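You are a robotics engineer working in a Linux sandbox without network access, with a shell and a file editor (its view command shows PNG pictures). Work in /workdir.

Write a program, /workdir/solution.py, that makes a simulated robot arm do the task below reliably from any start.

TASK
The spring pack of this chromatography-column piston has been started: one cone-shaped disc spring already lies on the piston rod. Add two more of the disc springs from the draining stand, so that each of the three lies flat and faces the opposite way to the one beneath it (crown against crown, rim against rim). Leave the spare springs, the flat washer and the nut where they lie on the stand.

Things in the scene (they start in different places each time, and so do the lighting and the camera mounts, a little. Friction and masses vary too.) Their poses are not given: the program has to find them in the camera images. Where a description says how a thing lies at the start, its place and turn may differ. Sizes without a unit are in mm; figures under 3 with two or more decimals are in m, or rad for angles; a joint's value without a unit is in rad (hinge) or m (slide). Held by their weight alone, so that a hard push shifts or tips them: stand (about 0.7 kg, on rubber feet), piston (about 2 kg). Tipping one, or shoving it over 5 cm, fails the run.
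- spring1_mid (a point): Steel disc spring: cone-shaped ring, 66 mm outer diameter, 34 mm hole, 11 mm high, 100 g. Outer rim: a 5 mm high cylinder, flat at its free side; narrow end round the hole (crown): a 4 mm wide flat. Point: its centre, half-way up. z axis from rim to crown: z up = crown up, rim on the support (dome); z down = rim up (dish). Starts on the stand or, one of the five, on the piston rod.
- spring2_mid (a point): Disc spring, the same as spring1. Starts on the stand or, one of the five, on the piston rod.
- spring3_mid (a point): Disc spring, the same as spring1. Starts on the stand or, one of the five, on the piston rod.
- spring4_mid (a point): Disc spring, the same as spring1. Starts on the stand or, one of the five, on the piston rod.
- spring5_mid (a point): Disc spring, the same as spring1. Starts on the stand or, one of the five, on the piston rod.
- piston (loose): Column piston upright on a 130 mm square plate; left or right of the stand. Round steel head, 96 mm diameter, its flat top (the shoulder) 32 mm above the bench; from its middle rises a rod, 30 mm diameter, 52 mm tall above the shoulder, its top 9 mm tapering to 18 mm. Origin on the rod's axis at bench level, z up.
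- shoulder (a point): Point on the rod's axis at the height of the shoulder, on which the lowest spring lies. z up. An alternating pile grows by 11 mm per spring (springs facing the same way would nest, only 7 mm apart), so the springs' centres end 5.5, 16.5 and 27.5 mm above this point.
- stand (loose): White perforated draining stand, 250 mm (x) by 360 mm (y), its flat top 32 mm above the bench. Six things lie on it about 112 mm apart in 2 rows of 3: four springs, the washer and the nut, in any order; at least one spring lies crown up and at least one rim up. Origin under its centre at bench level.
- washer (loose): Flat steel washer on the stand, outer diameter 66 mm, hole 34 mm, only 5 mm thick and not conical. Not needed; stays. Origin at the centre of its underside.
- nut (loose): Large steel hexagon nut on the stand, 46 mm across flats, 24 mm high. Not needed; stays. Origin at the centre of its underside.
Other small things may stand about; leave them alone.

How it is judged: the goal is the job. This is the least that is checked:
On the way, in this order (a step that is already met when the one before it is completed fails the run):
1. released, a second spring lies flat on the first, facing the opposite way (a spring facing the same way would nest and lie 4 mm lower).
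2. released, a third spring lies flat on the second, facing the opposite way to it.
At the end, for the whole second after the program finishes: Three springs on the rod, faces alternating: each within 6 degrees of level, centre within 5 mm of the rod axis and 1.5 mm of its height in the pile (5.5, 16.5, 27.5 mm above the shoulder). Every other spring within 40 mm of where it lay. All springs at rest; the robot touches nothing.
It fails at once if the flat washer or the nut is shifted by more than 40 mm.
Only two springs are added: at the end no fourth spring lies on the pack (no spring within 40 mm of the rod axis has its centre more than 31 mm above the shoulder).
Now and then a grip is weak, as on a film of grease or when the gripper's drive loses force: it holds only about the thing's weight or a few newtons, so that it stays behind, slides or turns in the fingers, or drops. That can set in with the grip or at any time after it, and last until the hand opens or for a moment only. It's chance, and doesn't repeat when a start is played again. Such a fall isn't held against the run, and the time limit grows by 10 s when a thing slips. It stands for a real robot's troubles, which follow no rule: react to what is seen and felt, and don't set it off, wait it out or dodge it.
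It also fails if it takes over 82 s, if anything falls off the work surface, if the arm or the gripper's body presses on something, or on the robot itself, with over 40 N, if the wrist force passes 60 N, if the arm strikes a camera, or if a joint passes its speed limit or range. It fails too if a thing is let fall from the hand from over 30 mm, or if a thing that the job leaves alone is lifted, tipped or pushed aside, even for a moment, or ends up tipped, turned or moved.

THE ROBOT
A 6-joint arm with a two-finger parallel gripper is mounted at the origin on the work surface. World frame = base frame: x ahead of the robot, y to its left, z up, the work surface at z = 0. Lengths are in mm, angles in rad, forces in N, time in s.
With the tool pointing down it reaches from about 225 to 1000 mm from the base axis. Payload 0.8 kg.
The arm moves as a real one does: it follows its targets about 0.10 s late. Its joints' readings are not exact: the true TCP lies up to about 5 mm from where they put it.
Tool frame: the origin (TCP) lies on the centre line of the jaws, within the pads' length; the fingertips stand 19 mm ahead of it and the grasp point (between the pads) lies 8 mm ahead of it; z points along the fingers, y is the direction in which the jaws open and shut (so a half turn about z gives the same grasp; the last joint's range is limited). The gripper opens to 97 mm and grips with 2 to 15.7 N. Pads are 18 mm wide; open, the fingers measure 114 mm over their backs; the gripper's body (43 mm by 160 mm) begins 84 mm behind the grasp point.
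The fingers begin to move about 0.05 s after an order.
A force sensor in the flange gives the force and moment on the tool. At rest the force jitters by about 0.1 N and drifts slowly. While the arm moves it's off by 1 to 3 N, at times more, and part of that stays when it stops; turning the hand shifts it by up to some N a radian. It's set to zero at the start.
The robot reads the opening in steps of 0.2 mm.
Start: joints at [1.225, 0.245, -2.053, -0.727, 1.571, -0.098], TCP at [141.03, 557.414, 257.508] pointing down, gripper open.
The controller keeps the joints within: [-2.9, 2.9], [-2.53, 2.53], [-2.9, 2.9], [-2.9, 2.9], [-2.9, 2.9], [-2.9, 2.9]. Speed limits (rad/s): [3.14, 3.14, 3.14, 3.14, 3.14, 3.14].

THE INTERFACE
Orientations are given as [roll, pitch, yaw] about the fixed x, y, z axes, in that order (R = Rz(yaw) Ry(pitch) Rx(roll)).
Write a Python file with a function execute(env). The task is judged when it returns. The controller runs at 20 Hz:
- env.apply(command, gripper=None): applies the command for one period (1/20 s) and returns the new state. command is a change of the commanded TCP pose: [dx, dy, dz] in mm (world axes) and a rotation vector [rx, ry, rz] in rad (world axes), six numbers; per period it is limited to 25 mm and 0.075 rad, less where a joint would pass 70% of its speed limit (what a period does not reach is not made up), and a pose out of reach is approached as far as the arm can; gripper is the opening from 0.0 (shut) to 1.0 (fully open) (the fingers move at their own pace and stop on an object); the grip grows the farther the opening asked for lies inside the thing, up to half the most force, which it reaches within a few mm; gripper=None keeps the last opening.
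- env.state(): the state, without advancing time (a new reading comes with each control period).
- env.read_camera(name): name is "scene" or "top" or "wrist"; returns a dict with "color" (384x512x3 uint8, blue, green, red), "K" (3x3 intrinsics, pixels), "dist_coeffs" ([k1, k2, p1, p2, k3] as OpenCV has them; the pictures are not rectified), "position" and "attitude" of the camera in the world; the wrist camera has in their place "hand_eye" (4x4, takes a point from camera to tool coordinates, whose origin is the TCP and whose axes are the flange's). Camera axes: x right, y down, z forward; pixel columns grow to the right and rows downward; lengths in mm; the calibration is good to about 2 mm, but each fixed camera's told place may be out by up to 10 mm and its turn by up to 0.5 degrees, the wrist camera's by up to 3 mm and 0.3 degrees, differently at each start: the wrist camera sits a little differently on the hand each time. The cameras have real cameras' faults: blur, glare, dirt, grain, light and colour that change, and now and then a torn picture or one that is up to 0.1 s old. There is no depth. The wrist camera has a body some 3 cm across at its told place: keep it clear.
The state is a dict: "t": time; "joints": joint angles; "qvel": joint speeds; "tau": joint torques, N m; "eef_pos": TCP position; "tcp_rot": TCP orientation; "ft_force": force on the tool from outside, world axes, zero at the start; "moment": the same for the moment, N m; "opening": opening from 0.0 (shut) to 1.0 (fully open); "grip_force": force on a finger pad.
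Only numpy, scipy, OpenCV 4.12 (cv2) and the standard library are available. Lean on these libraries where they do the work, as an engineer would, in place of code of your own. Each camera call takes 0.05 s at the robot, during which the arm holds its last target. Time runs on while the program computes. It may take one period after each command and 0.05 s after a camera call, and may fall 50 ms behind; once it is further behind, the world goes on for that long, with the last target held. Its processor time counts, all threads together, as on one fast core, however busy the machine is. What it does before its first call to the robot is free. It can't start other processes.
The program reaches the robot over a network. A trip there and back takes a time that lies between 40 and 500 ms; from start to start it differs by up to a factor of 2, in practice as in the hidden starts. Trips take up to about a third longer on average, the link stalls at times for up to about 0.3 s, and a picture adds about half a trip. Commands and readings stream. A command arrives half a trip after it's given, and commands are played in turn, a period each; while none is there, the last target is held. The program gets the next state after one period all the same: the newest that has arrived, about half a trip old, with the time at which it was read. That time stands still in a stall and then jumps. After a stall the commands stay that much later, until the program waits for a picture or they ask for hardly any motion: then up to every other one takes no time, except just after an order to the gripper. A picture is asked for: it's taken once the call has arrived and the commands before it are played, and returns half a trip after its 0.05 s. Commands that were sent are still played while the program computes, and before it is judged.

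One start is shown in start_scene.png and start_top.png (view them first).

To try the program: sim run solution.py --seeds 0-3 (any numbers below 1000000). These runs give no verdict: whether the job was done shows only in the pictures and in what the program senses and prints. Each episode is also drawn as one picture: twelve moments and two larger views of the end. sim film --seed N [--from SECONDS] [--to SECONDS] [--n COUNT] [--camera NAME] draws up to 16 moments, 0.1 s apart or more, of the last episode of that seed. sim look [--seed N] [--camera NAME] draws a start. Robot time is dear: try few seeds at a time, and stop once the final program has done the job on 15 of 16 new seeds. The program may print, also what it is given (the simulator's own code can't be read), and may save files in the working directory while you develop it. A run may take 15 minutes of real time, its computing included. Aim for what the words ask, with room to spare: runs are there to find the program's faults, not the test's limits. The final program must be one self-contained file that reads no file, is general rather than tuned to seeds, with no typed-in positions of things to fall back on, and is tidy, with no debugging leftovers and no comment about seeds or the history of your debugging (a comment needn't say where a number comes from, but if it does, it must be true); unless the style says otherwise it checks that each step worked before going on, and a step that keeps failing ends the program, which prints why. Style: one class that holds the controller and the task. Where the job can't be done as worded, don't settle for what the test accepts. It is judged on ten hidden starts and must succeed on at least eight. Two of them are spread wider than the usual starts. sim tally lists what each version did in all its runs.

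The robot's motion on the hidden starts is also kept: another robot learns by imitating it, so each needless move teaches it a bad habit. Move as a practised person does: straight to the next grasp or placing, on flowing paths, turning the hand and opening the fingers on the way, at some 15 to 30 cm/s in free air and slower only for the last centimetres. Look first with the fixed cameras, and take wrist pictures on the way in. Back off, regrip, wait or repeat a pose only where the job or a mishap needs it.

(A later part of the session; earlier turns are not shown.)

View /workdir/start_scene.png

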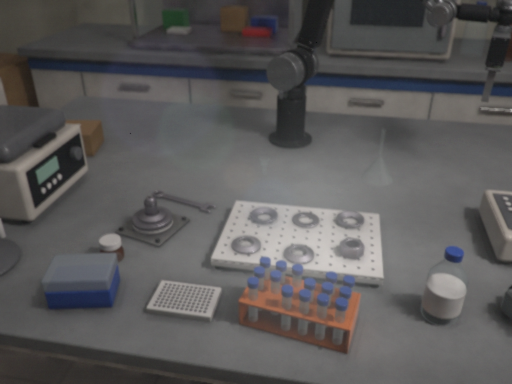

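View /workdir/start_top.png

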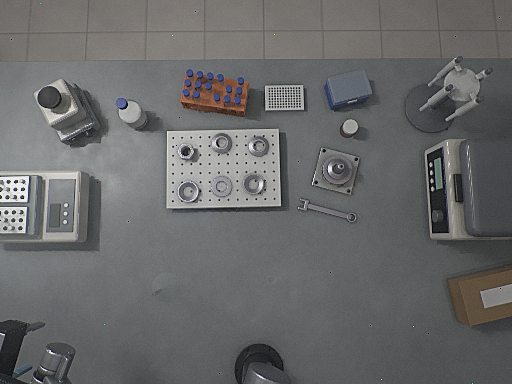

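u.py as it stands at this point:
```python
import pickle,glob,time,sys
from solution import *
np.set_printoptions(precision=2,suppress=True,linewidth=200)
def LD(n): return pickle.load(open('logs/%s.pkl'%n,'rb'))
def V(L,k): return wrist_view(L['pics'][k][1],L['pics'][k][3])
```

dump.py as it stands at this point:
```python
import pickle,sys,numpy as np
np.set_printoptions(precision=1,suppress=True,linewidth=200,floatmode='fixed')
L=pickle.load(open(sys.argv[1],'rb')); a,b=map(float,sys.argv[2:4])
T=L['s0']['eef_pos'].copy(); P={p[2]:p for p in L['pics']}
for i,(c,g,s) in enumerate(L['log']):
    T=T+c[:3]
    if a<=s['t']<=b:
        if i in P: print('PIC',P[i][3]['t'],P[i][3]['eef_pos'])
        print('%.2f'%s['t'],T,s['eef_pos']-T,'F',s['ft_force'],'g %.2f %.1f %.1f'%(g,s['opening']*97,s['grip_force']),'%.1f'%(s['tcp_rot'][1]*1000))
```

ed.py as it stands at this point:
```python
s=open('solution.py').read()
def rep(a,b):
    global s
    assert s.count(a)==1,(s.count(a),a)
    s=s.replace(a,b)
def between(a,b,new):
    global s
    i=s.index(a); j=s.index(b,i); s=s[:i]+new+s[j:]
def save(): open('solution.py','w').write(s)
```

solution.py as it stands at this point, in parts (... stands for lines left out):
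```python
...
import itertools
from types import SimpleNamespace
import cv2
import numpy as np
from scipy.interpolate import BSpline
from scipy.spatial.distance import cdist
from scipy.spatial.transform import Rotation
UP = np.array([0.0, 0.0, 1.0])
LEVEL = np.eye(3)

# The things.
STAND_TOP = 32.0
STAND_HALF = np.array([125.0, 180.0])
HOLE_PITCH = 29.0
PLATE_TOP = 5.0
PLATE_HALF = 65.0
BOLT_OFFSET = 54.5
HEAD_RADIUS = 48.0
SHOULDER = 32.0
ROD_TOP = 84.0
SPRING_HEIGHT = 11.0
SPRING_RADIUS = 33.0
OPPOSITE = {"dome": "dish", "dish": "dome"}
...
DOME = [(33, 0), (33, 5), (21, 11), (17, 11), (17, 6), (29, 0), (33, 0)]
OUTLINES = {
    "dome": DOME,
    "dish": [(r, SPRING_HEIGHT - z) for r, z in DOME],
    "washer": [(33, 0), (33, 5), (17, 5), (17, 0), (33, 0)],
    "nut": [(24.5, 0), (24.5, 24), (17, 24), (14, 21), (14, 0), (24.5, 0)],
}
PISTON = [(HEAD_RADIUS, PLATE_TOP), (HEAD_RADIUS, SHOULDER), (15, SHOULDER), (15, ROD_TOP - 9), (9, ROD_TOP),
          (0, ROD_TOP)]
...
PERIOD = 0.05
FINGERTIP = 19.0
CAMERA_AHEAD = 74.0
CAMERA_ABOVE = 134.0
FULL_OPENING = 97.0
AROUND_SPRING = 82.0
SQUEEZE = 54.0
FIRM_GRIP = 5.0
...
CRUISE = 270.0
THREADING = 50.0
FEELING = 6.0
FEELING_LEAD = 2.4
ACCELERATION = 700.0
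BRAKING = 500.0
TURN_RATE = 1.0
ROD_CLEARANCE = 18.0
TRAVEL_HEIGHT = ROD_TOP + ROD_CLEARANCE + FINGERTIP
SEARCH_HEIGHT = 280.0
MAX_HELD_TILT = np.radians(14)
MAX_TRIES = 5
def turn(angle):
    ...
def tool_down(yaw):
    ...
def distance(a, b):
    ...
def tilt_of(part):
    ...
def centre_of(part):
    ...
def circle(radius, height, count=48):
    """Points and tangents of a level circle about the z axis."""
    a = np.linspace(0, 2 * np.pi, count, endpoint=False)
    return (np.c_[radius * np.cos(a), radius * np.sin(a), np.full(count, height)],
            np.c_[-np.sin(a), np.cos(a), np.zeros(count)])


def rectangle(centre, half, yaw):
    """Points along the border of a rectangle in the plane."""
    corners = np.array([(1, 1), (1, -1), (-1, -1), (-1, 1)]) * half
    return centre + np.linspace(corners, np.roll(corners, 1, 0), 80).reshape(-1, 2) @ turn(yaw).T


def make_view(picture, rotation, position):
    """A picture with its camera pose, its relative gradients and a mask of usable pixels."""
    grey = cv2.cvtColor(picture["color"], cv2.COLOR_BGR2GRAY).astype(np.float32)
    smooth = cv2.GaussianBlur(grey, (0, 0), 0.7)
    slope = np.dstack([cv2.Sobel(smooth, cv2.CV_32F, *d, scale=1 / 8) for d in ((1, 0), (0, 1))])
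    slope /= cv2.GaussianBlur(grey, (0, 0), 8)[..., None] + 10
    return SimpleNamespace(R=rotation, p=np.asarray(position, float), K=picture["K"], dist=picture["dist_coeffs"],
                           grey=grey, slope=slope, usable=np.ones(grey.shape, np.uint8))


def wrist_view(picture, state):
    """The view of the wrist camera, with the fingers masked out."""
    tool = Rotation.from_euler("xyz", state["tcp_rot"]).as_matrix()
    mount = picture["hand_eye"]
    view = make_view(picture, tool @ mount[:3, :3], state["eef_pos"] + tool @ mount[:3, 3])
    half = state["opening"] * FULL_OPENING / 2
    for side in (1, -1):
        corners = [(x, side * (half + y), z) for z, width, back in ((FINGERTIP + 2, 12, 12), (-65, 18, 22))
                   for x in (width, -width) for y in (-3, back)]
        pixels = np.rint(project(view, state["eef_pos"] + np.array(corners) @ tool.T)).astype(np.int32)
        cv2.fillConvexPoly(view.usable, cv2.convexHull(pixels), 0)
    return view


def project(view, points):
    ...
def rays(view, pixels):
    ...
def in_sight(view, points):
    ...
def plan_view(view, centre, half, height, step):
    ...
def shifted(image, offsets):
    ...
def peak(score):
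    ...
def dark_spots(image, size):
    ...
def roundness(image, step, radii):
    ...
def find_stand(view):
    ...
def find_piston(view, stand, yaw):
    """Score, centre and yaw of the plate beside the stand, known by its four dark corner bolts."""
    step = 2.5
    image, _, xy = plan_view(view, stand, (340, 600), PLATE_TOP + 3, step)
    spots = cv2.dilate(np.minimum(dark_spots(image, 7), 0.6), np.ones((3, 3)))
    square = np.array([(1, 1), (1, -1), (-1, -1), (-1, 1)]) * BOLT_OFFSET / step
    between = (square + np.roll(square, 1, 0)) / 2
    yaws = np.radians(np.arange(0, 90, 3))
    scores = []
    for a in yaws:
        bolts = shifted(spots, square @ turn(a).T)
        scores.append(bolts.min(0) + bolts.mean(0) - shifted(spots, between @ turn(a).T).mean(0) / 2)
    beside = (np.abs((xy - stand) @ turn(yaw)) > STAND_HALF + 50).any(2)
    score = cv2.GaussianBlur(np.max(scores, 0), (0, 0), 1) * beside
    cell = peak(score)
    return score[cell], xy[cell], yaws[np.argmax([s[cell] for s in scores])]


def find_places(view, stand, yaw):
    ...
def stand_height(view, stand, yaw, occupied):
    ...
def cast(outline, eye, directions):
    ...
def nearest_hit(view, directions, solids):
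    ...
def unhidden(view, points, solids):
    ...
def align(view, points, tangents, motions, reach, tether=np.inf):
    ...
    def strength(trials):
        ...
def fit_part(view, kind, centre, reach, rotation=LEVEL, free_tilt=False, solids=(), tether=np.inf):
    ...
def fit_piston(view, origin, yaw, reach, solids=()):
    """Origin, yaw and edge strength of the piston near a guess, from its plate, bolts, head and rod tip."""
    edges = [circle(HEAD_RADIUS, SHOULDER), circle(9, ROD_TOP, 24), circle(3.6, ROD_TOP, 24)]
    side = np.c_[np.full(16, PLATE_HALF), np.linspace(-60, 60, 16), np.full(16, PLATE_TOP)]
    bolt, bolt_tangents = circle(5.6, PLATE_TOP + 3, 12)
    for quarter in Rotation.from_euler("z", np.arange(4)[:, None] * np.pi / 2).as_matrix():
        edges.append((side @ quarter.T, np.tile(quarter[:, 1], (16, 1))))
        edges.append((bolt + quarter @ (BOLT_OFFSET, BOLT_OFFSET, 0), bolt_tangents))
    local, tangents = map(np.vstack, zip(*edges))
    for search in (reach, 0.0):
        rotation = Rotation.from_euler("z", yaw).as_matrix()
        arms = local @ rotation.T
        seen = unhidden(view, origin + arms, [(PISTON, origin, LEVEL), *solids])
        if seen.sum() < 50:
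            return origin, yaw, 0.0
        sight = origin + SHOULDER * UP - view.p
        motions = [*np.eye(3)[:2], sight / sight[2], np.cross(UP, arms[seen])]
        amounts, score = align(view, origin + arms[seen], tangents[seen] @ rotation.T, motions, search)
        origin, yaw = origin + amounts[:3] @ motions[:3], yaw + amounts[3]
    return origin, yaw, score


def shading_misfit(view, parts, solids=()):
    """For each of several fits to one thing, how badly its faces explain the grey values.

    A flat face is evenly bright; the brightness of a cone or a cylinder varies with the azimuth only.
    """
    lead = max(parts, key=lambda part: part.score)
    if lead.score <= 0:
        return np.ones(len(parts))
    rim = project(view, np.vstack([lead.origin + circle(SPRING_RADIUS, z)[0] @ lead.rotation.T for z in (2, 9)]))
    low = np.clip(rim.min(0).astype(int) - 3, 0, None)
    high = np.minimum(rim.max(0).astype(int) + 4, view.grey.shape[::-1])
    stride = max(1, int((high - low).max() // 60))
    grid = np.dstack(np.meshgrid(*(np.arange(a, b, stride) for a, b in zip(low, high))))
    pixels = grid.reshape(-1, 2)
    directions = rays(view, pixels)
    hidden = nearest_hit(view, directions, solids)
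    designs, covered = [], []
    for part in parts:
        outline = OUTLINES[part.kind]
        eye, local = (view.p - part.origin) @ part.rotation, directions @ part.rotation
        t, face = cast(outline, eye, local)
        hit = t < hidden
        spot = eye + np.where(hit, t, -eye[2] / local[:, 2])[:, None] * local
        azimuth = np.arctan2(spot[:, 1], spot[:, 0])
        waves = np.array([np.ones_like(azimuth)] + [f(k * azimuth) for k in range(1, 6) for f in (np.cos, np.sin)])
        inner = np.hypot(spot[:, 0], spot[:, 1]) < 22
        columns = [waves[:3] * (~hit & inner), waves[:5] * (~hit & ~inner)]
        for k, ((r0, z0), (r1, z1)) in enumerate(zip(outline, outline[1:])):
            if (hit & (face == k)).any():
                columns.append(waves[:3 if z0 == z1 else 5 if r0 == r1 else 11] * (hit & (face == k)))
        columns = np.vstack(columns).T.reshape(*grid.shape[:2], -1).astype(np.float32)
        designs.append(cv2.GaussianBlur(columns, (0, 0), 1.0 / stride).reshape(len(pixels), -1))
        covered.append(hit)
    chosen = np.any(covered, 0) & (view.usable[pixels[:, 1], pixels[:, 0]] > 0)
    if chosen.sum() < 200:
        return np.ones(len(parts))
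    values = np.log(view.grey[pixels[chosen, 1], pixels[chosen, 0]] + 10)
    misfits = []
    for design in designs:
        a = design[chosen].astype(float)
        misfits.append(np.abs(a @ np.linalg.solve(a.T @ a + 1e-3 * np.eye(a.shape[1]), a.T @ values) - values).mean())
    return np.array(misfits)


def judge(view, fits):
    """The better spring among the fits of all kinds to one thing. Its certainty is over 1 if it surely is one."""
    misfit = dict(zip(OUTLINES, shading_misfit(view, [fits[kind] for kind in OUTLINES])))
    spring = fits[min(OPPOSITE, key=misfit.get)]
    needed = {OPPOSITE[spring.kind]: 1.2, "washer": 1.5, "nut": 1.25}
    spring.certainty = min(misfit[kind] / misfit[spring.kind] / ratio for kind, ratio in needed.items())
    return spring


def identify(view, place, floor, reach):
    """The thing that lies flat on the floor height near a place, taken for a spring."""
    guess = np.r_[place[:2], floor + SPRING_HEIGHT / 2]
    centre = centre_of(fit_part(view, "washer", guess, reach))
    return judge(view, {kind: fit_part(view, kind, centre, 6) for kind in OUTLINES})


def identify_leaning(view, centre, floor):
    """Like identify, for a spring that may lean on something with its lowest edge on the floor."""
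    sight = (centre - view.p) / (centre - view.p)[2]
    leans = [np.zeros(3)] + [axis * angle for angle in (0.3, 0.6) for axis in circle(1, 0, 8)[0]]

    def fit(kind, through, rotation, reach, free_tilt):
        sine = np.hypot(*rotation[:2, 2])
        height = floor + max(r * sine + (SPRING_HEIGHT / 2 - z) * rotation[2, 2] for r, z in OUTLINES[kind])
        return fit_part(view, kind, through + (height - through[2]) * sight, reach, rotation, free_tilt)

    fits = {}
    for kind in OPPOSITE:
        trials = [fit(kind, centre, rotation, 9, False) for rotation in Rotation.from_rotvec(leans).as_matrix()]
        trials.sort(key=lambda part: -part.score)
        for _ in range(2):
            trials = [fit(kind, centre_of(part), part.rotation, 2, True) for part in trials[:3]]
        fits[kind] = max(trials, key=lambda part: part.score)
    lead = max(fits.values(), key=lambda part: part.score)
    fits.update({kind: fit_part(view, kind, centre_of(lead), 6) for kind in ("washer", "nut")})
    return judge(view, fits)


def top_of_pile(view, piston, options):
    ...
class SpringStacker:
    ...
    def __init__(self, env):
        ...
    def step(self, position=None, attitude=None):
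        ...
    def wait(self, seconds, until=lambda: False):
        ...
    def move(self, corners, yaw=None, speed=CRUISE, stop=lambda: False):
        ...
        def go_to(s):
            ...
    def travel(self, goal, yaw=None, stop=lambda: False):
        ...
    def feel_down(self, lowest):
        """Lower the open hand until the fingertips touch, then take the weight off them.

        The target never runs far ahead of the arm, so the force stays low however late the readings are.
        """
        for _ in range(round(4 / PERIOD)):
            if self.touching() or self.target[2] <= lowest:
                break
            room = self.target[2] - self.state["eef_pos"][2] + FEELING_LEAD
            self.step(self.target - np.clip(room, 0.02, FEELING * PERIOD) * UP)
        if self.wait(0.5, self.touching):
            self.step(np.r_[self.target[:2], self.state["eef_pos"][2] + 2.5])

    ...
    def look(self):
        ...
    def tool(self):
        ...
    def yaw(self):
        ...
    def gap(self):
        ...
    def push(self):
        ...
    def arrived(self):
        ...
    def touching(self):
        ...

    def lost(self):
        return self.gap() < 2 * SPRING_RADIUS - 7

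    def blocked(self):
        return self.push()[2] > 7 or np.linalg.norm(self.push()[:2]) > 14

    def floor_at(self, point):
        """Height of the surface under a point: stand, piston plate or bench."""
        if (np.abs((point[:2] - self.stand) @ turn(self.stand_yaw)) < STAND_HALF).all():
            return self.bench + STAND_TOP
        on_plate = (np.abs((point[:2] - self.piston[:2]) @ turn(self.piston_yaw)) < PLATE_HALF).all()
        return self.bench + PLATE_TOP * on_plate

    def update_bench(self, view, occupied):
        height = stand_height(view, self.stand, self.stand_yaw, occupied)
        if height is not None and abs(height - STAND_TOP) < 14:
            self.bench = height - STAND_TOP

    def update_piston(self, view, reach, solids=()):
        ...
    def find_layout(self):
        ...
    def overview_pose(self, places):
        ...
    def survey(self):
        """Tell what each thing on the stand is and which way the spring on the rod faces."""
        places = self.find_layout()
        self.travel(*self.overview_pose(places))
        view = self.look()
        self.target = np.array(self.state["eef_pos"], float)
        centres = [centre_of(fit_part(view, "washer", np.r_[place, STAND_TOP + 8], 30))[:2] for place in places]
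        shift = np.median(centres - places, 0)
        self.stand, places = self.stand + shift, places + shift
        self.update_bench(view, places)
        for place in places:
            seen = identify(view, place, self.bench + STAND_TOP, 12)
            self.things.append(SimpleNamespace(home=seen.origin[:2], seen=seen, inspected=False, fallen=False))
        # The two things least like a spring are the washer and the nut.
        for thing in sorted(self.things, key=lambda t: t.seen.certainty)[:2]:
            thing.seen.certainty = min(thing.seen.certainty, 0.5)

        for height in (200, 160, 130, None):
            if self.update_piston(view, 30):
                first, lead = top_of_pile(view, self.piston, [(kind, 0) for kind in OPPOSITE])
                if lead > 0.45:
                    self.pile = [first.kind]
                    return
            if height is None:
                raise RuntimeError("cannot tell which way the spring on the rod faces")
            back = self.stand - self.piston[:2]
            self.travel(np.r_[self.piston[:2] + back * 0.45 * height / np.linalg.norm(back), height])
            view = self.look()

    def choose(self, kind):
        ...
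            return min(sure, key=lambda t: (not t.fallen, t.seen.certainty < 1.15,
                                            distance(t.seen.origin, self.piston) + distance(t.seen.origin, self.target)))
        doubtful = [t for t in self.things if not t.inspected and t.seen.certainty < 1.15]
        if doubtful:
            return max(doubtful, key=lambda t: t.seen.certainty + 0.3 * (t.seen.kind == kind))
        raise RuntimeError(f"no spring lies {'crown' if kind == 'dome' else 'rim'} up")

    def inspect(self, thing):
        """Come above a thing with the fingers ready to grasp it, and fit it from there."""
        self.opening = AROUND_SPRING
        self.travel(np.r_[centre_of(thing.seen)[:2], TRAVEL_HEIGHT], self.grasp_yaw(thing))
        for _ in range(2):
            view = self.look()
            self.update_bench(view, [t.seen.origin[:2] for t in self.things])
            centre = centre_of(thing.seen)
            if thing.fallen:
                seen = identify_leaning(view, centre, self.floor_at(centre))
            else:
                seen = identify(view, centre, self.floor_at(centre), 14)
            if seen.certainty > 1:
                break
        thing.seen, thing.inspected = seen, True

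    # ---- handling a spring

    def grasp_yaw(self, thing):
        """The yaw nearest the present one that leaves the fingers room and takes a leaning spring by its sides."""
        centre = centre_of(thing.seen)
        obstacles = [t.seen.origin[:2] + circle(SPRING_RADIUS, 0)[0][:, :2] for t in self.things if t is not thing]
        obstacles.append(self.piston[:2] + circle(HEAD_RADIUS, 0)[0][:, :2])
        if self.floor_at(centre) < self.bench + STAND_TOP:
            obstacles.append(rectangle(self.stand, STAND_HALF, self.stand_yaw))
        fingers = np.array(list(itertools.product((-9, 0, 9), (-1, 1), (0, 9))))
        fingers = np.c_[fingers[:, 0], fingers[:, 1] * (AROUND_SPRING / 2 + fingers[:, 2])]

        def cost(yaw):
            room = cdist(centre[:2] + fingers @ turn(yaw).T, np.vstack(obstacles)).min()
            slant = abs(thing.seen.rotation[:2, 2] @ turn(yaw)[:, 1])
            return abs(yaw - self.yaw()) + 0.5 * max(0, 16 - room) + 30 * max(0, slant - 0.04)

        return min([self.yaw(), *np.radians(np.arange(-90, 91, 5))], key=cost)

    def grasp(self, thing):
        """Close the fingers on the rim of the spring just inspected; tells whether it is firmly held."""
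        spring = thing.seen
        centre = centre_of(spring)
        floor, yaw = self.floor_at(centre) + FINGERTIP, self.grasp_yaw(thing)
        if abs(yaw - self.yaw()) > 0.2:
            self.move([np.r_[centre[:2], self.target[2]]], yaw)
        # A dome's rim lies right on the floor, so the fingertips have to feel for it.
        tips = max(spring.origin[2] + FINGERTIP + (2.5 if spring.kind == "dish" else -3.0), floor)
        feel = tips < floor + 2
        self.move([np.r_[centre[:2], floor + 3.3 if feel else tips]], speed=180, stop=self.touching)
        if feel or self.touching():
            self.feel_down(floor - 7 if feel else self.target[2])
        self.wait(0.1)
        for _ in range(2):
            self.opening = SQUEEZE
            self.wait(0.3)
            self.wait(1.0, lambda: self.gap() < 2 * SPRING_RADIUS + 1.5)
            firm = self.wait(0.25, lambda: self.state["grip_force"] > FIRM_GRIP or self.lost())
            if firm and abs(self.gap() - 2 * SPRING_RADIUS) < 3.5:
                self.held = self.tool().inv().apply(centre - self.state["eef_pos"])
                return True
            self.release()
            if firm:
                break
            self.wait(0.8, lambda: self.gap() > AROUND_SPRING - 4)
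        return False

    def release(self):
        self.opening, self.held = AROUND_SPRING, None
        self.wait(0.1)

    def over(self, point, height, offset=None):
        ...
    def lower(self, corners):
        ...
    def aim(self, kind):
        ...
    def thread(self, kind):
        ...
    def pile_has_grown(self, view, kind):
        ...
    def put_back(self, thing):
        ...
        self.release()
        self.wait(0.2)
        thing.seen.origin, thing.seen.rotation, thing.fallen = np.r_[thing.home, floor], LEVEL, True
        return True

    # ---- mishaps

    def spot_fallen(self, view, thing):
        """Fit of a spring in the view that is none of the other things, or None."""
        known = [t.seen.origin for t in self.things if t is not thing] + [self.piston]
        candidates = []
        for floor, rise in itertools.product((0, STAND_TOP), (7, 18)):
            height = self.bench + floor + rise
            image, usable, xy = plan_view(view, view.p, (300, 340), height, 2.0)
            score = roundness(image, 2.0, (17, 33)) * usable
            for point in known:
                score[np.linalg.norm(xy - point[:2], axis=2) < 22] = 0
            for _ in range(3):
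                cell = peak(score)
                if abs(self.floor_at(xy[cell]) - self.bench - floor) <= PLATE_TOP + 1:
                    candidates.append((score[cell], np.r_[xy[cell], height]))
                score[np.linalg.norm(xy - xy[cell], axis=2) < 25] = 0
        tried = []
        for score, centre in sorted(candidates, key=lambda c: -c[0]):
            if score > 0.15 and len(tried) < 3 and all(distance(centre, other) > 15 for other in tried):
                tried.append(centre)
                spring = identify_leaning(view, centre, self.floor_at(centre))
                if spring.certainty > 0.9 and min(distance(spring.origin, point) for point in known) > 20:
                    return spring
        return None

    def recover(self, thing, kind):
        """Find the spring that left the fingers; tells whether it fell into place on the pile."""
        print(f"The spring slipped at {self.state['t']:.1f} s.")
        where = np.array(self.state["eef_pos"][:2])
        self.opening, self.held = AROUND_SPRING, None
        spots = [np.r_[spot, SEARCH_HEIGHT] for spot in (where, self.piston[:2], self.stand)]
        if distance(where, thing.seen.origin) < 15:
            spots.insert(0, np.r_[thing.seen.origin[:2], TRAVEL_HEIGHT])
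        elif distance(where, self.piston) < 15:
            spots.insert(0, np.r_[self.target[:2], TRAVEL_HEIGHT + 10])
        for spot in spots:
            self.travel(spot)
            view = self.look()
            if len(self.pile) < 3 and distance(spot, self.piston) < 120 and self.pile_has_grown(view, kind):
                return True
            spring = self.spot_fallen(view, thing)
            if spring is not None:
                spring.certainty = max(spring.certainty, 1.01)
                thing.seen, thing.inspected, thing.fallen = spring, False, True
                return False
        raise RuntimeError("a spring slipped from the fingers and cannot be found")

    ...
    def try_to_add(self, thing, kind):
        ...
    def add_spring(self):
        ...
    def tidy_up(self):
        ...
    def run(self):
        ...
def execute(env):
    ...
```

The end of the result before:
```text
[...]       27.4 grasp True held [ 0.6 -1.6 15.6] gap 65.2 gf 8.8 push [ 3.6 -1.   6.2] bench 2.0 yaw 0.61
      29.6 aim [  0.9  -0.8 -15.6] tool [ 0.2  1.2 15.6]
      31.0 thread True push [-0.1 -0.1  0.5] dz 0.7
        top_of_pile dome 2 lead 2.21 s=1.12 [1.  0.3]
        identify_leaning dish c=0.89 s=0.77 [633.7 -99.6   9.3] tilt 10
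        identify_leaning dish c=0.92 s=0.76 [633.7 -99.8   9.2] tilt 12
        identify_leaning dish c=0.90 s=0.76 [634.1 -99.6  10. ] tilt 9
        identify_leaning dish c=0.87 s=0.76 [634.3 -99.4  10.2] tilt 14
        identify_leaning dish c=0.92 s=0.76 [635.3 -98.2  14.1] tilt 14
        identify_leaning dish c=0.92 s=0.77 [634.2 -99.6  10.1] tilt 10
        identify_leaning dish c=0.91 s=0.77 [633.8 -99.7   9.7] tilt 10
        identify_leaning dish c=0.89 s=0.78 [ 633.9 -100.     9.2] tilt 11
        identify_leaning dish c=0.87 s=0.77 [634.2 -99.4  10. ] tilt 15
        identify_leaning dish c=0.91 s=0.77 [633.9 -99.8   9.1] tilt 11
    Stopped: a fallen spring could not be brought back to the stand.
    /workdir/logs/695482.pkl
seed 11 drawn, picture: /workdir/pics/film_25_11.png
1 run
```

```bash
cd /workdir; python3 -c "
from u import *
P=lambda n,k: LD(n)['pics'][k][1]['color']
ims=[P(681246,3),P(681246,4),P(681246,6),P(202358,6),P(202358,7),P(202358,8),P(695482,4),P(695482,5),P(695482,6)]
cv2.imwrite('m.png',cv2.resize(np.vstack([np.hstack(ims[i:i+3]) for i in (0,3,6)]),None,fx=1.25,fy=1.25))"; python3 dump.py logs/681246.pkl 14.5 21 | awk 'NR%2==0 || /PIC/'
```

View /workdir/m.png

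```text
14.57 [611.9  92.7 120.2] [4.2 1.2 9.5] F [ 0.6  0.1 -0.1] g 0.85 81.9 0.0 -3.7
14.68 [611.9  92.7 120.2] [3.5 0.3 5.7] F [-0.1 -0.3 -0.1] g 0.85 81.9 0.0 -2.8
PIC 14.9667 [612.8  93.0 122.0]
15.45 [611.9  92.7 120.0] [0.2 0.3 1.0] F [ 0.2  0.2 -0.4] g 0.85 81.9 0.0 -2.0
15.54 [611.8  92.7 116.4] [0.3 0.3 4.6] F [ 0.1 -0.2 -0.1] g 0.85 81.9 0.0 -2.0
15.64 [611.6  92.9 106.1] [ 0.5  0.2 14.8] F [ 0.4 -0.4  0.1] g 0.85 81.9 0.0 -2.0
15.75 [611.3  93.1  89.9] [ 1.0 -0.0 29.9] F [-0.1  0.0  0.7] g 0.85 81.9 0.0 -2.5
15.85 [611.0  93.3  72.1] [ 1.7 -0.2 41.8] F [-0.3 -0.0  1.0] g 0.85 81.9 0.0 -3.0
15.95 [610.6  93.5  54.6] [ 1.7 -0.5 46.2] F [-0.2 -0.0  0.5] g 0.85 81.9 0.0 -2.9
16.04 [610.4  93.7  40.0] [ 1.3 -0.7 44.6] F [-0.8  0.1 -0.4] g 0.85 81.9 0.0 -2.3
16.13 [610.2  93.9  30.2] [ 0.9 -0.9 37.6] F [-0.1  0.8 -0.9] g 0.85 81.9 0.0 -1.9
16.24 [610.1  93.9  25.4] [ 0.3 -1.0 23.8] F [-0.2 -0.3 -0.6] g 0.85 81.9 0.0 -1.4
16.32 [610.1  93.9  24.4] [-0.3 -1.0 13.2] F [-0.2 -0.6 -0.1] g 0.85 81.9 0.0 -1.0
16.44 [610.1  93.9  24.4] [ 0.7 -1.0  5.3] F [-9.6 -3.6 42.0] g 0.85 82.1 21.5 -3.0
16.54 [610.1  93.9  31.4] [ 1.8 -0.9 -1.4] F [-10.5  -4.4  34.6] g 0.85 82.1 17.6 -5.1
16.65 [610.1  93.9  31.4] [ 2.0 -0.9 -1.3] F [-10.6  -4.3  32.5] g 0.56 82.1 16.8 -5.3
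16.73 [610.1  93.9  31.4] [ 1.7 -0.9 -1.1] F [ 4.1 -1.2  6.6] g 0.56 81.9 3.5 -4.7
16.84 [610.1  93.9  31.4] [ 0.8 -0.7 -1.5] F [-4.6 -1.2 19.6] g 0.56 81.0 10.1 -4.4
16.94 [610.1  93.9  31.4] [ 0.0 -0.0 -1.6] F [-7.3  1.4 18.9] g 0.56 69.5 9.9 -6.6
17.04 [610.1  93.9  31.4] [ 0.2  0.1 -1.5] F [-3.5  1.3 16.1] g 0.85 61.2 12.3 -7.1
17.09 [610.1  93.9  31.6] [ 0.2  0.1 -1.7] F [-3.4  1.5 16.3] g 0.85 61.2 12.4 -7.2
17.25 [610.1  93.9  35.0] [ 0.5 -0.2 -5.0] F [6.4 0.5 7.7] g 0.85 62.9 3.9 -6.7
17.34 [610.1  93.9  44.6] [  0.5  -0.7 -14.6] F [ 4.7 -2.4  8.7] g 0.85 73.9 4.5 -4.1
17.43 [610.1  93.9  60.5] [  0.5  -0.8 -30.6] F [ 4.4 -2.3  8.4] g 0.85 80.8 4.4 -3.8
17.54 [610.1  93.9  81.0] [ -1.5  -0.8 -50.4] F [-0.2 -1.0 -1.4] g 0.85 81.9 0.0 -1.2
17.65 [610.1  93.9  96.8] [ -1.1  -0.7 -55.1] F [-0.3 -0.9 -1.2] g 0.85 81.9 0.0 -1.1
17.74 [610.1  93.9 108.1] [ -0.5  -0.7 -49.9] F [ 0.0 -0.9 -0.8] g 0.85 81.9 0.0 -1.9
17.83 [610.1  93.9 115.7] [ -1.0  -0.7 -39.0] F [ 0.3 -0.5 -0.8] g 0.85 81.9 0.0 -2.2
17.94 [610.1  93.9 119.5] [ -2.2  -0.8 -25.1] F [ 0.1 -0.5  0.3] g 0.85 81.9 0.0 -2.3
18.04 [610.1  93.9 120.2] [ -3.8  -1.0 -15.1] F [ 0.3 -1.1 -1.0] g 0.85 81.9 0.0 -1.2
18.15 [610.1  93.9 120.2] [-2.4 -1.0 -6.0] F [-1.4 -0.2 -0.4] g 0.85 81.9 0.0 -1.5
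PIC 18.475 [609.6  94.0 120.1]
18.88 [610.1  93.9 118.9] [-0.0  0.5  1.5] F [-0.0  0.3 -0.8] g 0.85 81.9 0.0 -1.8
18.99 [610.3  93.8 112.2] [-0.2  0.6  8.6] F [-0.2  0.4 -0.7] g 0.85 81.9 0.0 -1.9
19.07 [610.7  93.5  98.8] [-0.5  0.9 22.1] F [ 0.2 -0.2 -0.9] g 0.85 81.9 0.0 -2.0
19.18 [611.2  93.2  81.5] [ 0.6  1.3 39.9] F [-0.9 -0.6  0.9] g 0.85 81.9 0.0 -3.7
19.29 [611.7  92.8  63.8] [ 2.3  1.8 48.9] F [-0.6 -0.2  0.9] g 0.85 81.9 0.0 -5.0
19.39 [612.1  92.5  47.5] [ 3.5  2.2 49.3] F [-0.0 -0.6  1.3] g 0.85 81.9 0.0 -5.0
19.49 [612.5  92.3  35.4] [ 4.4  2.5 43.4] F [-0.0 -0.1 -0.3] g 0.85 81.9 0.0 -4.9
19.59 [612.7  92.1  28.2] [ 4.5  2.7 32.9] F [-0.6 -0.9 -0.4] g 0.85 81.9 0.0 -4.6
19.69 [612.7  92.1  25.6] [ 3.9  2.7 20.2] F [-0.0  0.2 -0.7] g 0.85 81.9 0.0 -4.0
19.79 [612.8  92.1  25.4] [3.0 2.6 9.4] F [ 0.4  0.8 -0.4] g 0.85 81.9 0.0 -3.4
19.88 [612.8  92.1  25.4] [2.3 2.6 4.5] F [-9.3 -1.9 26.3] g 0.85 82.1 13.0 -3.5
19.98 [612.8  92.1  31.6] [ 2.8  2.7 -1.5] F [-7.7 -1.2 18.9] g 0.85 82.1 9.6 -4.1
20.09 [612.8  92.1  31.6] [ 2.9  2.7 -1.5] F [-8.1 -1.3 18.7] g 0.56 82.1 9.6 -4.1
20.19 [612.8  92.1  31.6] [ 2.0  2.6 -1.4] F [1.0 0.4 0.0] g 0.56 81.9 0.2 -3.1
20.27 [612.8  92.1  31.6] [ 1.4  2.6 -1.6] F [-1.2  0.7  3.7] g 0.56 81.4 2.2 -2.7
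20.39 [612.8  92.1  31.6] [-0.5  2.6 -1.8] F [-4.6  2.0  7.6] g 0.56 67.2 4.1 -2.2
20.48 [612.8  92.1  31.6] [-0.4  2.5 -1.6] F [-0.4  0.5  4.2] g 0.85 61.8 7.4 -1.9
20.58 [612.8  92.1  31.8] [-0.4  2.5 -1.8] F [-0.2  0.6  4.5] g 0.85 61.8 7.3 -1.9
20.68 [612.8  92.1  35.4] [-0.5  2.2 -5.1] F [0.2 0.4 0.2] g 0.85 62.9 0.1 -1.6
20.78 [612.8  92.1  45.3] [ -0.4   1.4 -14.7] F [ 0.3 -0.2 -0.7] g 0.85 75.0 0.0 -1.5
20.86 [612.8  92.1  61.9] [ -0.2   1.0 -30.2] F [ 0.2  0.5 -0.3] g 0.85 80.6 0.0 -1.5
20.98 [612.8  92.1  82.0] [ -0.1   0.5 -43.8] F [ 0.1 -0.8 -2.1] g 0.85 81.9 0.0 -1.4
```

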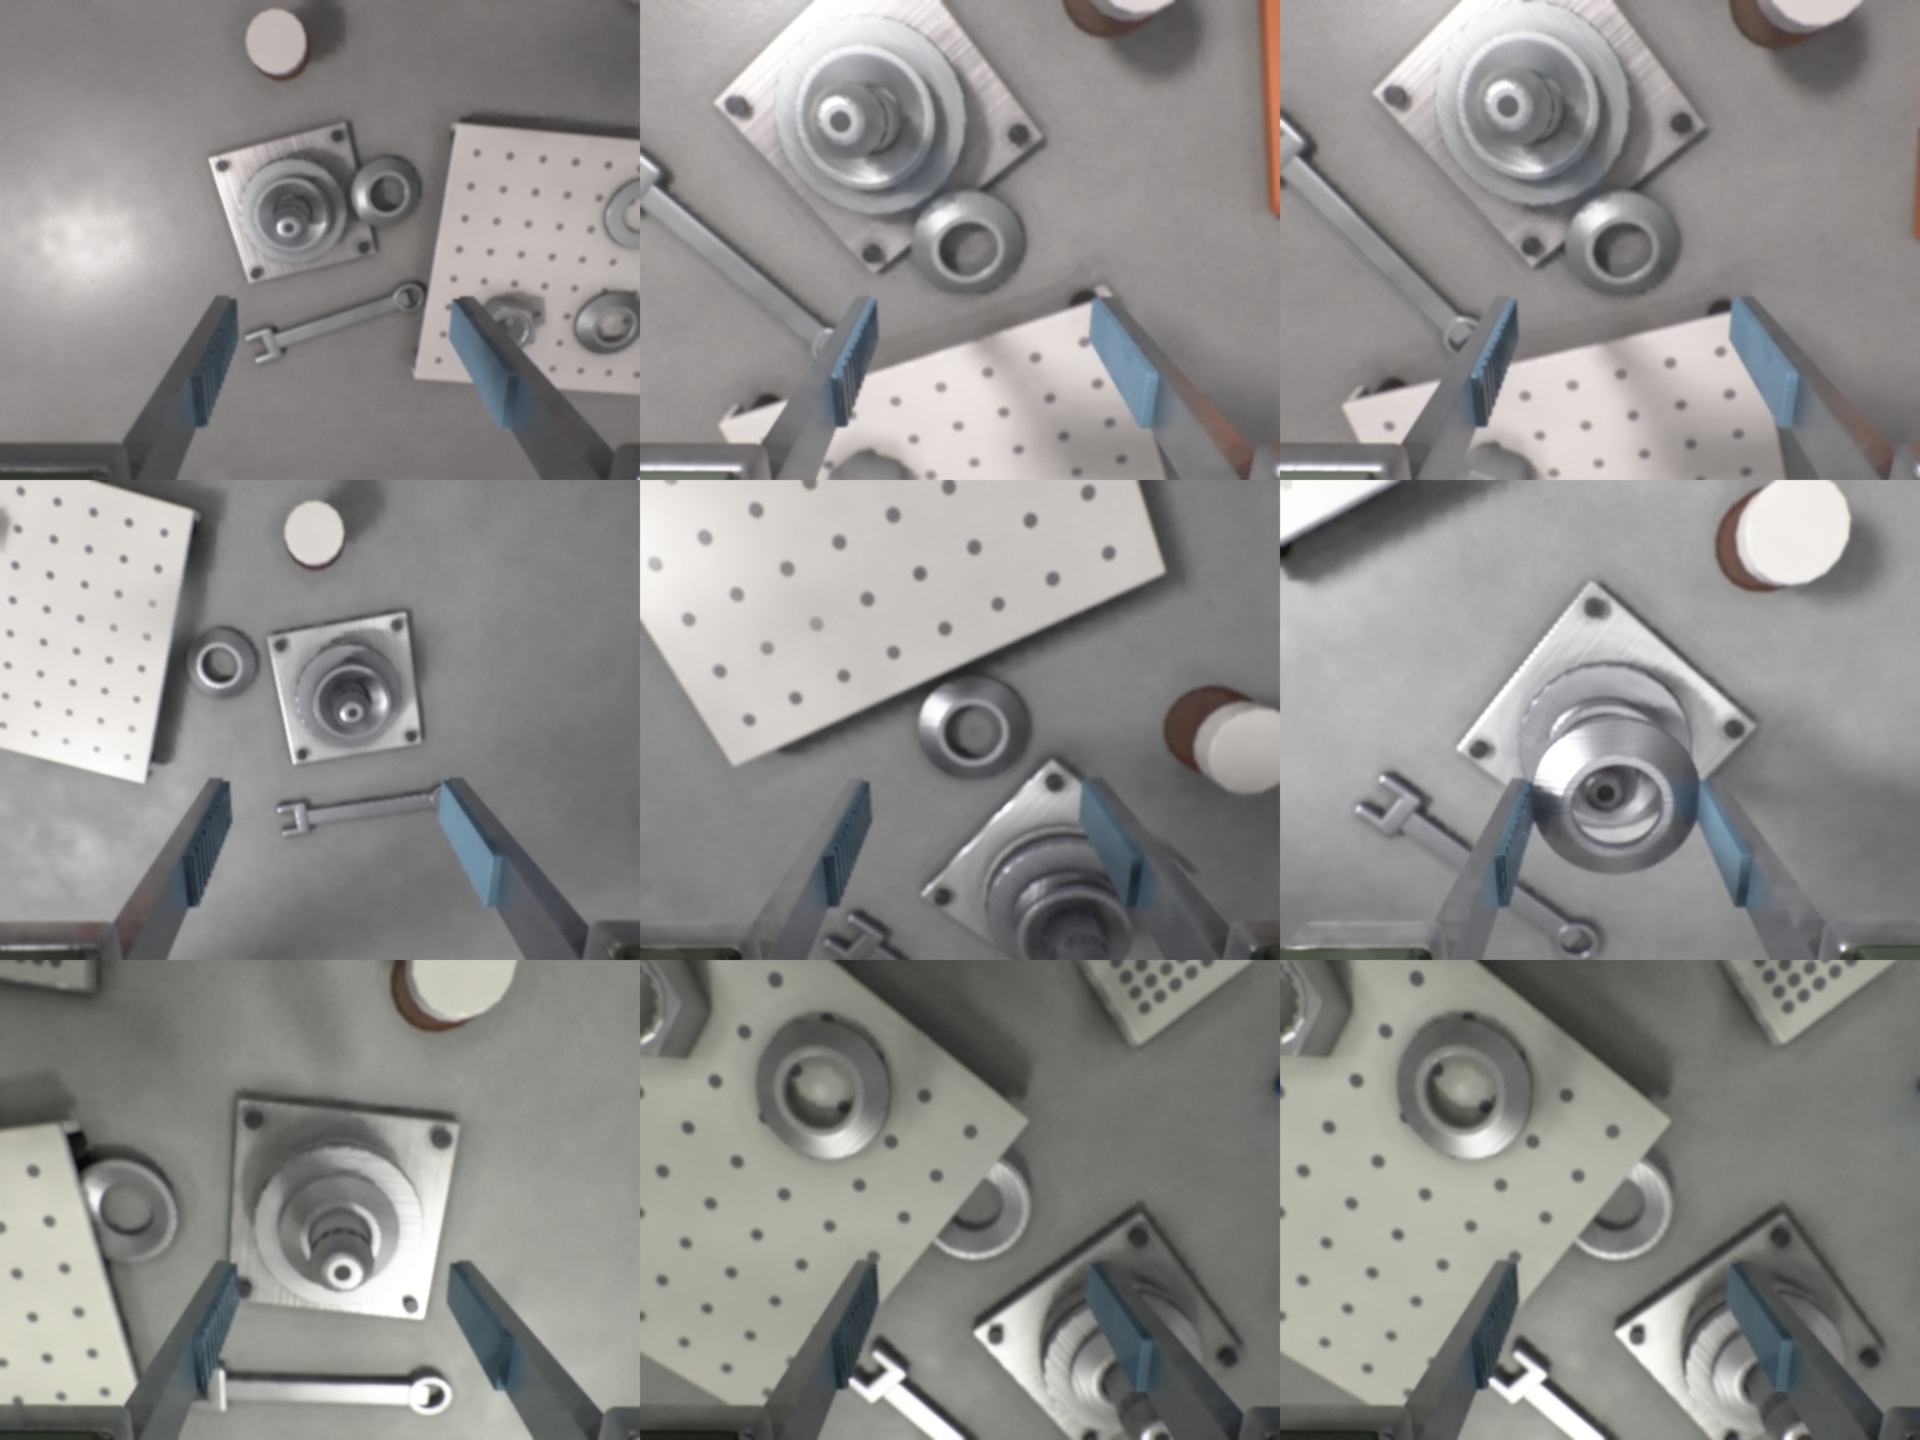

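```bash
cd /workdir; python3 - <<'E'
from ed import *
import ed
rep("PLATE_TOP = 5.0","PLATE_TOP = 8.0")
rep("(340, 600), PLATE_TOP + 3, step","(340, 600), PLATE_TOP, step")
rep("np.full(16, PLATE_TOP)]","np.full(16, PLATE_TOP - 3)]")
rep("circle(5.6, PLATE_TOP + 3, 12)","circle(5.6, PLATE_TOP, 12)")
between("def rectangle(","def make_view",'''def corners_of(centre, half, yaw, height):
    """The four corners of a level rectangle."""
    return np.c_[centre[:2] + np.array([(1, 1), (1, -1), (-1, -1), (-1, 1)]) * half @ turn(yaw).T, np.full(4, height)]


def beyond(points, centre, half, yaw):
    """How far points lie outside a rectangle as seen from above; negative inside."""
    return (np.abs((points[..., :2] - centre[:2]) @ turn(yaw)) - half).max(-1)


def footprint(centre, yaw):
    """Points round the open fingertips as seen from above."""
    half = AROUND_SPRING / 2
    return centre[:2] + np.array(list(itertools.product((-10, 0, 10), (-half - 9, -half, half, half + 9)))) @ turn(yaw).T


''')
rep("""        pixels = np.rint(project(view, state["eef_pos"] + np.array(corners) @ tool.T)).astype(np.int32)
        cv2.fillConvexPoly(view.usable, cv2.convexHull(pixels), 0)
    return view
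""","""        cv2.fillConvexPoly(view.usable, hull(view, state["eef_pos"] + np.array(corners) @ tool.T), 0)
    return view


def hull(view, points):
    return cv2.convexHull(np.rint(project(view, points)).astype(np.int32))
""")
rep('''def shading_misfit(''','''def fit_stand(view, centre, yaw, height):
    """Centre and yaw of the stand, refined on as much of its border as is in sight."""
    corners = corners_of(centre, STAND_HALF, yaw, height)
    sides = np.roll(corners, 1, 0) - corners
    points = np.linspace(corners, corners + sides, 40).reshape(-1, 3)
    tangents = np.tile(sides / np.linalg.norm(sides, axis=1, keepdims=True), (40, 1))
    seen = in_sight(view, points)
    if (seen.reshape(40, 4).sum(0) > 5).sum() < 2:
        return centre, yaw
    motions = [*np.eye(3)[:2], np.cross(UP, points[seen] - corners.mean(0))]
    amounts, score = align(view, points[seen], tangents[seen], motions, 6)
    return (centre + amounts[:2], yaw + amounts[2]) if score > 0.6 else (centre, yaw)


def shading_misfit(''')
rep("def judge(view, fits):","def judge(view, fits, solids=()):")
rep("[fits[kind] for kind in OUTLINES])","[fits[kind] for kind in OUTLINES], solids)")
rep("def identify_leaning(view, centre, floor):","def identify_leaning(view, centre, floor, solids):")
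rep("sight, reach, rotation, free_tilt)","sight, reach, rotation, free_tilt, solids)")
rep("""        trials.sort(key=lambda part: -part.score)
""","""        flat = trials[0]
        trials.sort(key=lambda part: -part.score)
""")
rep("""        fits[kind] = max(trials, key=lambda part: part.score)
""","""        leaning = max(trials, key=lambda part: part.score)
        fits[kind] = leaning if leaning.score > flat.score + 0.1 else flat
""")
rep("""centre_of(lead), 6) for kind in ("washer", "nut")})
    return judge(view, fits)""","""centre_of(lead), 6, solids=solids) for kind in ("washer", "nut")})
    return judge(view, fits, solids)""")
between("    def floor_at","    def update_bench",'''    def floor_at(self, points, margin=0.0):
        """Height of the highest surface (stand, piston plate or bench) within a margin of the points."""
        if beyond(points, self.stand, STAND_HALF, self.stand_yaw).min() < margin:
            return self.bench + STAND_TOP
        return self.bench + PLATE_TOP * (beyond(points, self.piston, PLATE_HALF, self.piston_yaw).min() < margin)

''')
rep("    beside = (np.abs((xy - stand) @ turn(yaw)) > STAND_HALF + 50).any(2)\n","    beside = beyond(xy, stand, STAND_HALF, yaw) > 50\n")
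rep("""        self.update_bench(view, places)
""","""        self.update_bench(view, places)
        self.stand, self.stand_yaw = fit_stand(view, self.stand, self.stand_yaw, self.bench + STAND_TOP)
""")
between("    def inspect","        self.wait(0.1)\n        for _ in range(2):",'''    def inspect(self, thing):
        """Come above a thing with the fingers ready to grasp it, and fit it from there."""
        centre = centre_of(thing.seen)
        spot, yaw, _ = self.plan_grasp(thing)
        if self.floor_at(centre) < self.bench + STAND_TOP:
            # Down between stand and piston a spring shows best to a camera right above it.
            away = centre[:2] - self.stand
            spot = centre[:2] + 20 * away / np.linalg.norm(away) - CAMERA_AHEAD * turn(yaw)[:, 0]
        self.opening = AROUND_SPRING
        self.travel(np.r_[spot, TRAVEL_HEIGHT], yaw)
        for _ in range(2):
            view = self.look()
            self.update_bench(view, [t.seen.origin[:2] for t in self.things])
            if thing.fallen:
                self.refit_surroundings(view)
                thing.seen = self.identify_fallen(view, centre)
            else:
                thing.seen = identify(view, centre, self.bench + STAND_TOP, 14)
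            if thing.seen.certainty > 1:
                break
        thing.inspected = True

    # ---- handling a spring

    def plan_grasp(self, thing):
        """Place, yaw and finger room of the best grasp: little turning, room for the fingers, no slant across them."""
        centre = centre_of(thing.seen)
        others = np.array([t.seen.origin[:2] for t in self.things if t is not thing])
        off_stand = self.floor_at(centre) < self.bench + STAND_TOP
        plans = []
        for yaw, shift in itertools.product([self.yaw(), *np.radians(np.arange(-100, 101, 5))], (0, -3, 3, -6, 6)):
            spot = centre[:2] + shift * turn(yaw)[:, 0]
            fingers = footprint(spot, yaw)
            room = min(cdist(fingers, others).min() - SPRING_RADIUS, cdist(fingers, [self.piston[:2]]).min() - HEAD_RADIUS)
            cost = abs(yaw - self.yaw()) + 0.15 * abs(shift)
            cost += 15 * max(0, abs(thing.seen.rotation[:2, 2] @ turn(yaw)[:, 1]) - 0.08)
            if off_stand:
                room = min(room, beyond(fingers, self.stand, STAND_HALF, self.stand_yaw).min())
                cost += 0.4 * np.clip(6 - beyond(fingers, self.piston, PLATE_HALF, self.piston_yaw).min(), 0, 10)
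            plans.append((cost + 0.2 * max(0, 16 - room) + max(0, 7 - room), spot, yaw, room))
        return min(plans, key=lambda plan: plan[0])[1:]

    def grasp(self, thing):
        """Close the fingers on the rim of the spring just inspected; tells whether it is firmly held."""
        spring, centre = thing.seen, centre_of(thing.seen)
        spot, yaw, room = self.plan_grasp(thing)
        if room < 1:
            raise RuntimeError("there is no room for the fingers beside the spring")
        if abs(yaw - self.yaw()) < 0.2 and room > 12 and not thing.fallen:
            yaw = self.yaw()
        # A dome's rim lies right on the floor, so the fingertips have to feel for that.
        tips = spring.origin[2] + (2.5 if spring.kind == "dish" else -3.0)
        under = self.floor_at(footprint(spot, yaw), 3 * thing.fallen) if thing.fallen else self.floor_at(centre)
        feel = tips < under + 2
        corners = [np.r_[spot, FINGERTIP + (under + 3.3 if feel else tips)]]
        if distance(spot, self.target) > 12 or abs(yaw - self.yaw()) > 0.01:
            self.move([np.r_[spot, TRAVEL_HEIGHT - 10]], yaw)
        self.move(corners, speed=180, stop=self.touching)
        if feel or self.touching():
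            self.feel_down(FINGERTIP + tips - 3)
''')
rep("round(4 / PERIOD)","round(9 / PERIOD)")
rep('''    def spot_fallen(''','''    def refit_surroundings(self, view):
        """Refit stand and piston, which a falling spring may have shifted."""
        self.stand, self.stand_yaw = fit_stand(view, self.stand, self.stand_yaw, self.bench + STAND_TOP)
        self.update_piston(view, 6)

    def identify_fallen(self, view, centre):
        """Fit of a spring that may lean, and be hidden in part by the piston or the stand's overhang."""
        floor = self.floor_at(centre)
        if floor < self.bench + STAND_TOP:
            view = SimpleNamespace(**{**vars(view), "usable": view.usable.copy()})
            top = corners_of(self.stand, STAND_HALF + 2, self.stand_yaw, self.bench + STAND_TOP)
            border = np.linspace(top, np.roll(top, 1, 0), 40).reshape(-1, 3)
            cv2.fillConvexPoly(view.usable, hull(view, border[cdist(border, [centre]).ravel() < 150]), 0)
        return identify_leaning(view, centre, floor, [(PISTON, self.piston, LEVEL)])

    def spot_fallen(''')
rep("""            border = np.linspace(top, np.roll(top, 1, 0), 40).reshape(-1, 3)
            cv2.fillConvexPoly(view.usable, hull(view, border[cdist(border, [centre]).ravel() < 150]), 0)
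""","""            top = np.linspace(*np.linspace(top[:2], top[:1:-1], 20).transpose(1, 0, 2), 20).reshape(-1, 3)
            near = top[np.linalg.norm(top - centre, axis=1) < 130]
            if len(near):
                cv2.fillConvexPoly(view.usable, hull(view, near), 0)
""")
rep("spring = identify_leaning(view, centre, self.floor_at(centre))","spring = self.identify_fallen(view, centre)")
rep("""            if len(self.pile) < 3 and distance(spot""","""            self.refit_surroundings(view)
            if len(self.pile) < 3 and distance(spot""")
save()
E
python3 - <<'E'
from ed import *
between("            top = corners_of(self.stand, STAND_HALF + 2","        return identify_leaning(view, centre, floor, [","""            # Only the part of the stand's top near the spring is drawn: far corners may lie behind the camera.
            local = (centre[:2] - self.stand) @ turn(self.stand_yaw)
            low, high = (np.clip(local + reach, -STAND_HALF - 2, STAND_HALF + 2) for reach in (-90, 90))
            near = corners_of(self.stand + turn(self.stand_yaw) @ (low + high) / 2, (high - low) / 2, self.stand_yaw,
                              self.bench + STAND_TOP)
            cv2.fillConvexPoly(view.usable, hull(view, near), 0)
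""")
rep("""        under = self.floor_at(footprint(spot, yaw), 3 * thing.fallen) if thing.fallen else self.floor_at(centre)
""","""        under = max(self.floor_at(centre), self.floor_at(footprint(spot, yaw), margin=3))
""")
rep("""        corners = [np.r_[spot, FINGERTIP + (under + 3.3 if feel else tips)]]
""","")
rep("self.move(corners, speed=180,","self.move([np.r_[spot, FINGERTIP + (under + 3.3 if feel else tips)]], speed=180,")
rep("            self.feel_down(FINGERTIP + tips - 3)\n","            self.feel_down(FINGERTIP + tips - 4 * (tips < self.floor_at(centre) + 2))\n")
save()
E
. fn.sh; run 9 1 17; run 11 1 28; run 14 2 12;  run 15 1 42
```

```text
== which 1 at 17
seed 9: ran (35.0 s, 2.55 s of it while the program computed)
  peaks (forces smoothed over 0.04 s; joint_speed as a share of its limit): {'wrist_N': 13.54, 'joint_speed': 0.2}
seed 9 drawn, picture: /workdir/pics/film_26_9.png
== which 1 at 28
seed 11: ran (54.29 s, 5.24 s of it while the program computed)
  peaks (forces smoothed over 0.04 s; joint_speed as a share of its limit): {'wrist_N': 14.44, 'joint_speed': 0.32}
    INJECT 9.4833
      10.3 aim None tool None
      10.3 thread False push [0. 0. 0.] dz 0.3
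    The spring slipped at 10.3 s.
        top_of_pile dome 0 lead 1.55 s=1.15 [-0.2 -0.8]
        identify_leaning dome c=0.89 s=0.83 [ 713.2 -311.5   27.7] tilt 43
        identify_leaning dish c=0.97 s=0.92 [637.2 -87.5   7.2] tilt 0
        identify_leaning dish c=0.87 s=1.13 [636.8 -85.5   6.1] tilt 0
        identify_leaning dish c=0.82 s=1.17 [637.1 -86.2   6.8] tilt 0
        identify dish c=1.47 s=0.89 [560.8 226.5  40.6] tilt 0
      18.2 grasp True held [-0.2  0.4 16.1] gap 65.2 gf 7.8 push [ 0.8 -0.3  0.3] bench 3.1 yaw -0.87
      18.8 thread False push [ 0.6 -0.   0.3] dz -43.3
    The spring slipped at 18.8 s.
        identify_leaning dish c=1.47 s=0.86 [553.6 221.5  40.6] tilt 0
        identify_leaning dish c=1.55 s=0.87 [553.9 220.6  41.7] tilt 0
      22.8 grasp True held [-0.1  0.2 16.5] gap 64.7 gf 7.9 push [ 0.1 -0.3 -0.3] bench 4.2 yaw -0.87
      25.8 aim [ -1.3  -0.7 -16.5] tool [-0.3  1.4 16.5]
      27.3 thread True push [ 0.  -0.5 -1.5] dz 0.9
        top_of_pile dish 1 lead 0.84 s=0.90 [ 0.6 -0.1]
        identify dome c=1.48 s=1.00 [651.6   2.1  39.5] tilt 0
      32.0 grasp True held [ 0.4  0.9 15.7] gap 65.2 gf 8.6 push [4.  2.1 5.6] bench 2.0 yaw -0.87
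      34.3 aim [ -0.7  -1.  -15.7] tool [ 0.3  1.2 15.7]
      35.6 thread True push [-0.4  0.5  0.2] dz 0.8
        top_of_pile dome 2 lead 0.96 s=0.73 [ 0.7 -1.6]
        identify_leaning dome c=0.95 s=0.39 [ 643.4 -105.3   58. ] tilt 39
        identify_leaning dome c=1.01 s=0.39 [ 643.6 -105.4   58.8] tilt 40
      41.6 grasp False held None gap 54.3 gf 0.0 push [2.7 0.9 0.1] bench 1.5 yaw -1.66
        identify_leaning dish c=1.20 s=1.19 [639.9 -85.7  11.3] tilt 11
      46.2 grasp False held None gap 54.5 gf 2.8 push [ 5.  -0.2  5.8] bench 1.8 yaw -1.66
        identify_leaning dish c=0.82 s=0.33 [639.2 -93.5  40.1] tilt 0
        identify_leaning dish c=0.80 s=0.32 [639.2 -94.   39.9] tilt 0
        identify_leaning dish c=0.80 s=1.23 [639.1 -84.6   7.2] tilt 0
        identify_leaning dish c=0.79 s=1.21 [639.4 -84.6   8. ] tilt 0
        identify_leaning dish c=0.82 s=0.33 [639.4 -93.3  40.4] tilt 0
        identify_leaning dish c=0.80 s=0.33 [639.2 -93.3  40. ] tilt 0
    Stopped: a fallen spring could not be brought back to the stand.
    /workdir/logs/695846.pkl
seed 11 drawn, picture: /workdir/pics/film_27_11.png
1 run
== which 2 at 12
seed 14: ran (35.55 s, 2.73 s of it while the program computed)
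  peaks (forces smoothed over 0.04 s; joint_speed as a share of its limit): {'wrist_N': 19.71, 'joint_speed': 0.23}
    INJECT 21.2083
      22.1 thread False push [ 0.2  0.2 -1.2] dz -0.8
    The spring slipped at 22.1 s.
        identify_leaning dish c=1.51 s=0.90 [ 593.7 -215.4   41.9] tilt 0
        identify_leaning dish c=1.51 s=0.89 [ 590.7 -214.6   40.5] tilt 0
      27.9 grasp True held [-0.1 -0.2 15.7] gap 65.2 gf 7.8 push [-1.3 -0.  -0.2] bench 3.0 yaw 0.44
      31.0 aim [ -0.3  -1.3 -15.7] tool [-0.8  1.1 15.7]
      32.5 thread True push [-0.7  0.5 -0.6] dz 0.8
        top_of_pile dish 2 lead 0.52 s=0.72 [ 1.3 -0.4]
    Done: the pack is dish, dome, dish.
    /workdir/logs/210958.pkl
seed 14 drawn, picture: /workdir/pics/film_28_14.png
1 run
== which 1 at 42
seed 15: ran (35.38 s, 1.49 s of it while the program computed)
  peaks (forces smoothed over 0.04 s; joint_speed as a share of its limit): {'wrist_N': 17.69, 'joint_speed': 0.31}
    INJECT 11.2167
      11.9 thread False push [-0.2 -0.5  0.7] dz 18.4
    The spring slipped at 11.9 s.
        top_of_pile dome 0 lead 1.23 s=0.89 [0.4 0.2]
        identify_leaning dish c=1.65 s=1.37 [ 588.3 -232.3   10.7] tilt 0
        identify_leaning dish c=1.56 s=1.28 [ 587.8 -232.4   10.7] tilt 0
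      17.4 grasp True held [-0.5 -0.2 16. ] gap 65.0 gf 7.9 push [-0.2 -0.3  0.4] bench 5.2 yaw -0.26
      19.5 aim [ -0.4   2.3 -16. ] tool [-1.  -2.1 16. ]
      21.2 thread True push [ 0.3 -0.7  0.5] dz 0.7
        top_of_pile dish 1 lead 0.78 s=0.82 [ 0.2 -0.3]
        identify dome c=1.70 s=0.95 [430.9 126.6  42.1] tilt 0
      27.8 grasp True held [ 1.7 -0.8 12.4] gap 65.0 gf 7.9 push [-0.2  0.1 -0. ] bench 4.6 yaw -0.26
      30.8 aim [  1.    2.3 -12.4] tool [ 0.3 -2.5 12.4]
      32.3 thread True push [ 0.4 -1.   0.3] dz 1.0
        top_of_pile dome 2 lead 1.63 s=0.85 [ 0.2 -0.6]
    Done: the pack is dome, dish, dome.
    /workdir/logs/934063.pkl
seed 15 drawn, picture: /workdir/pics/film_29_15.png
1 run
```

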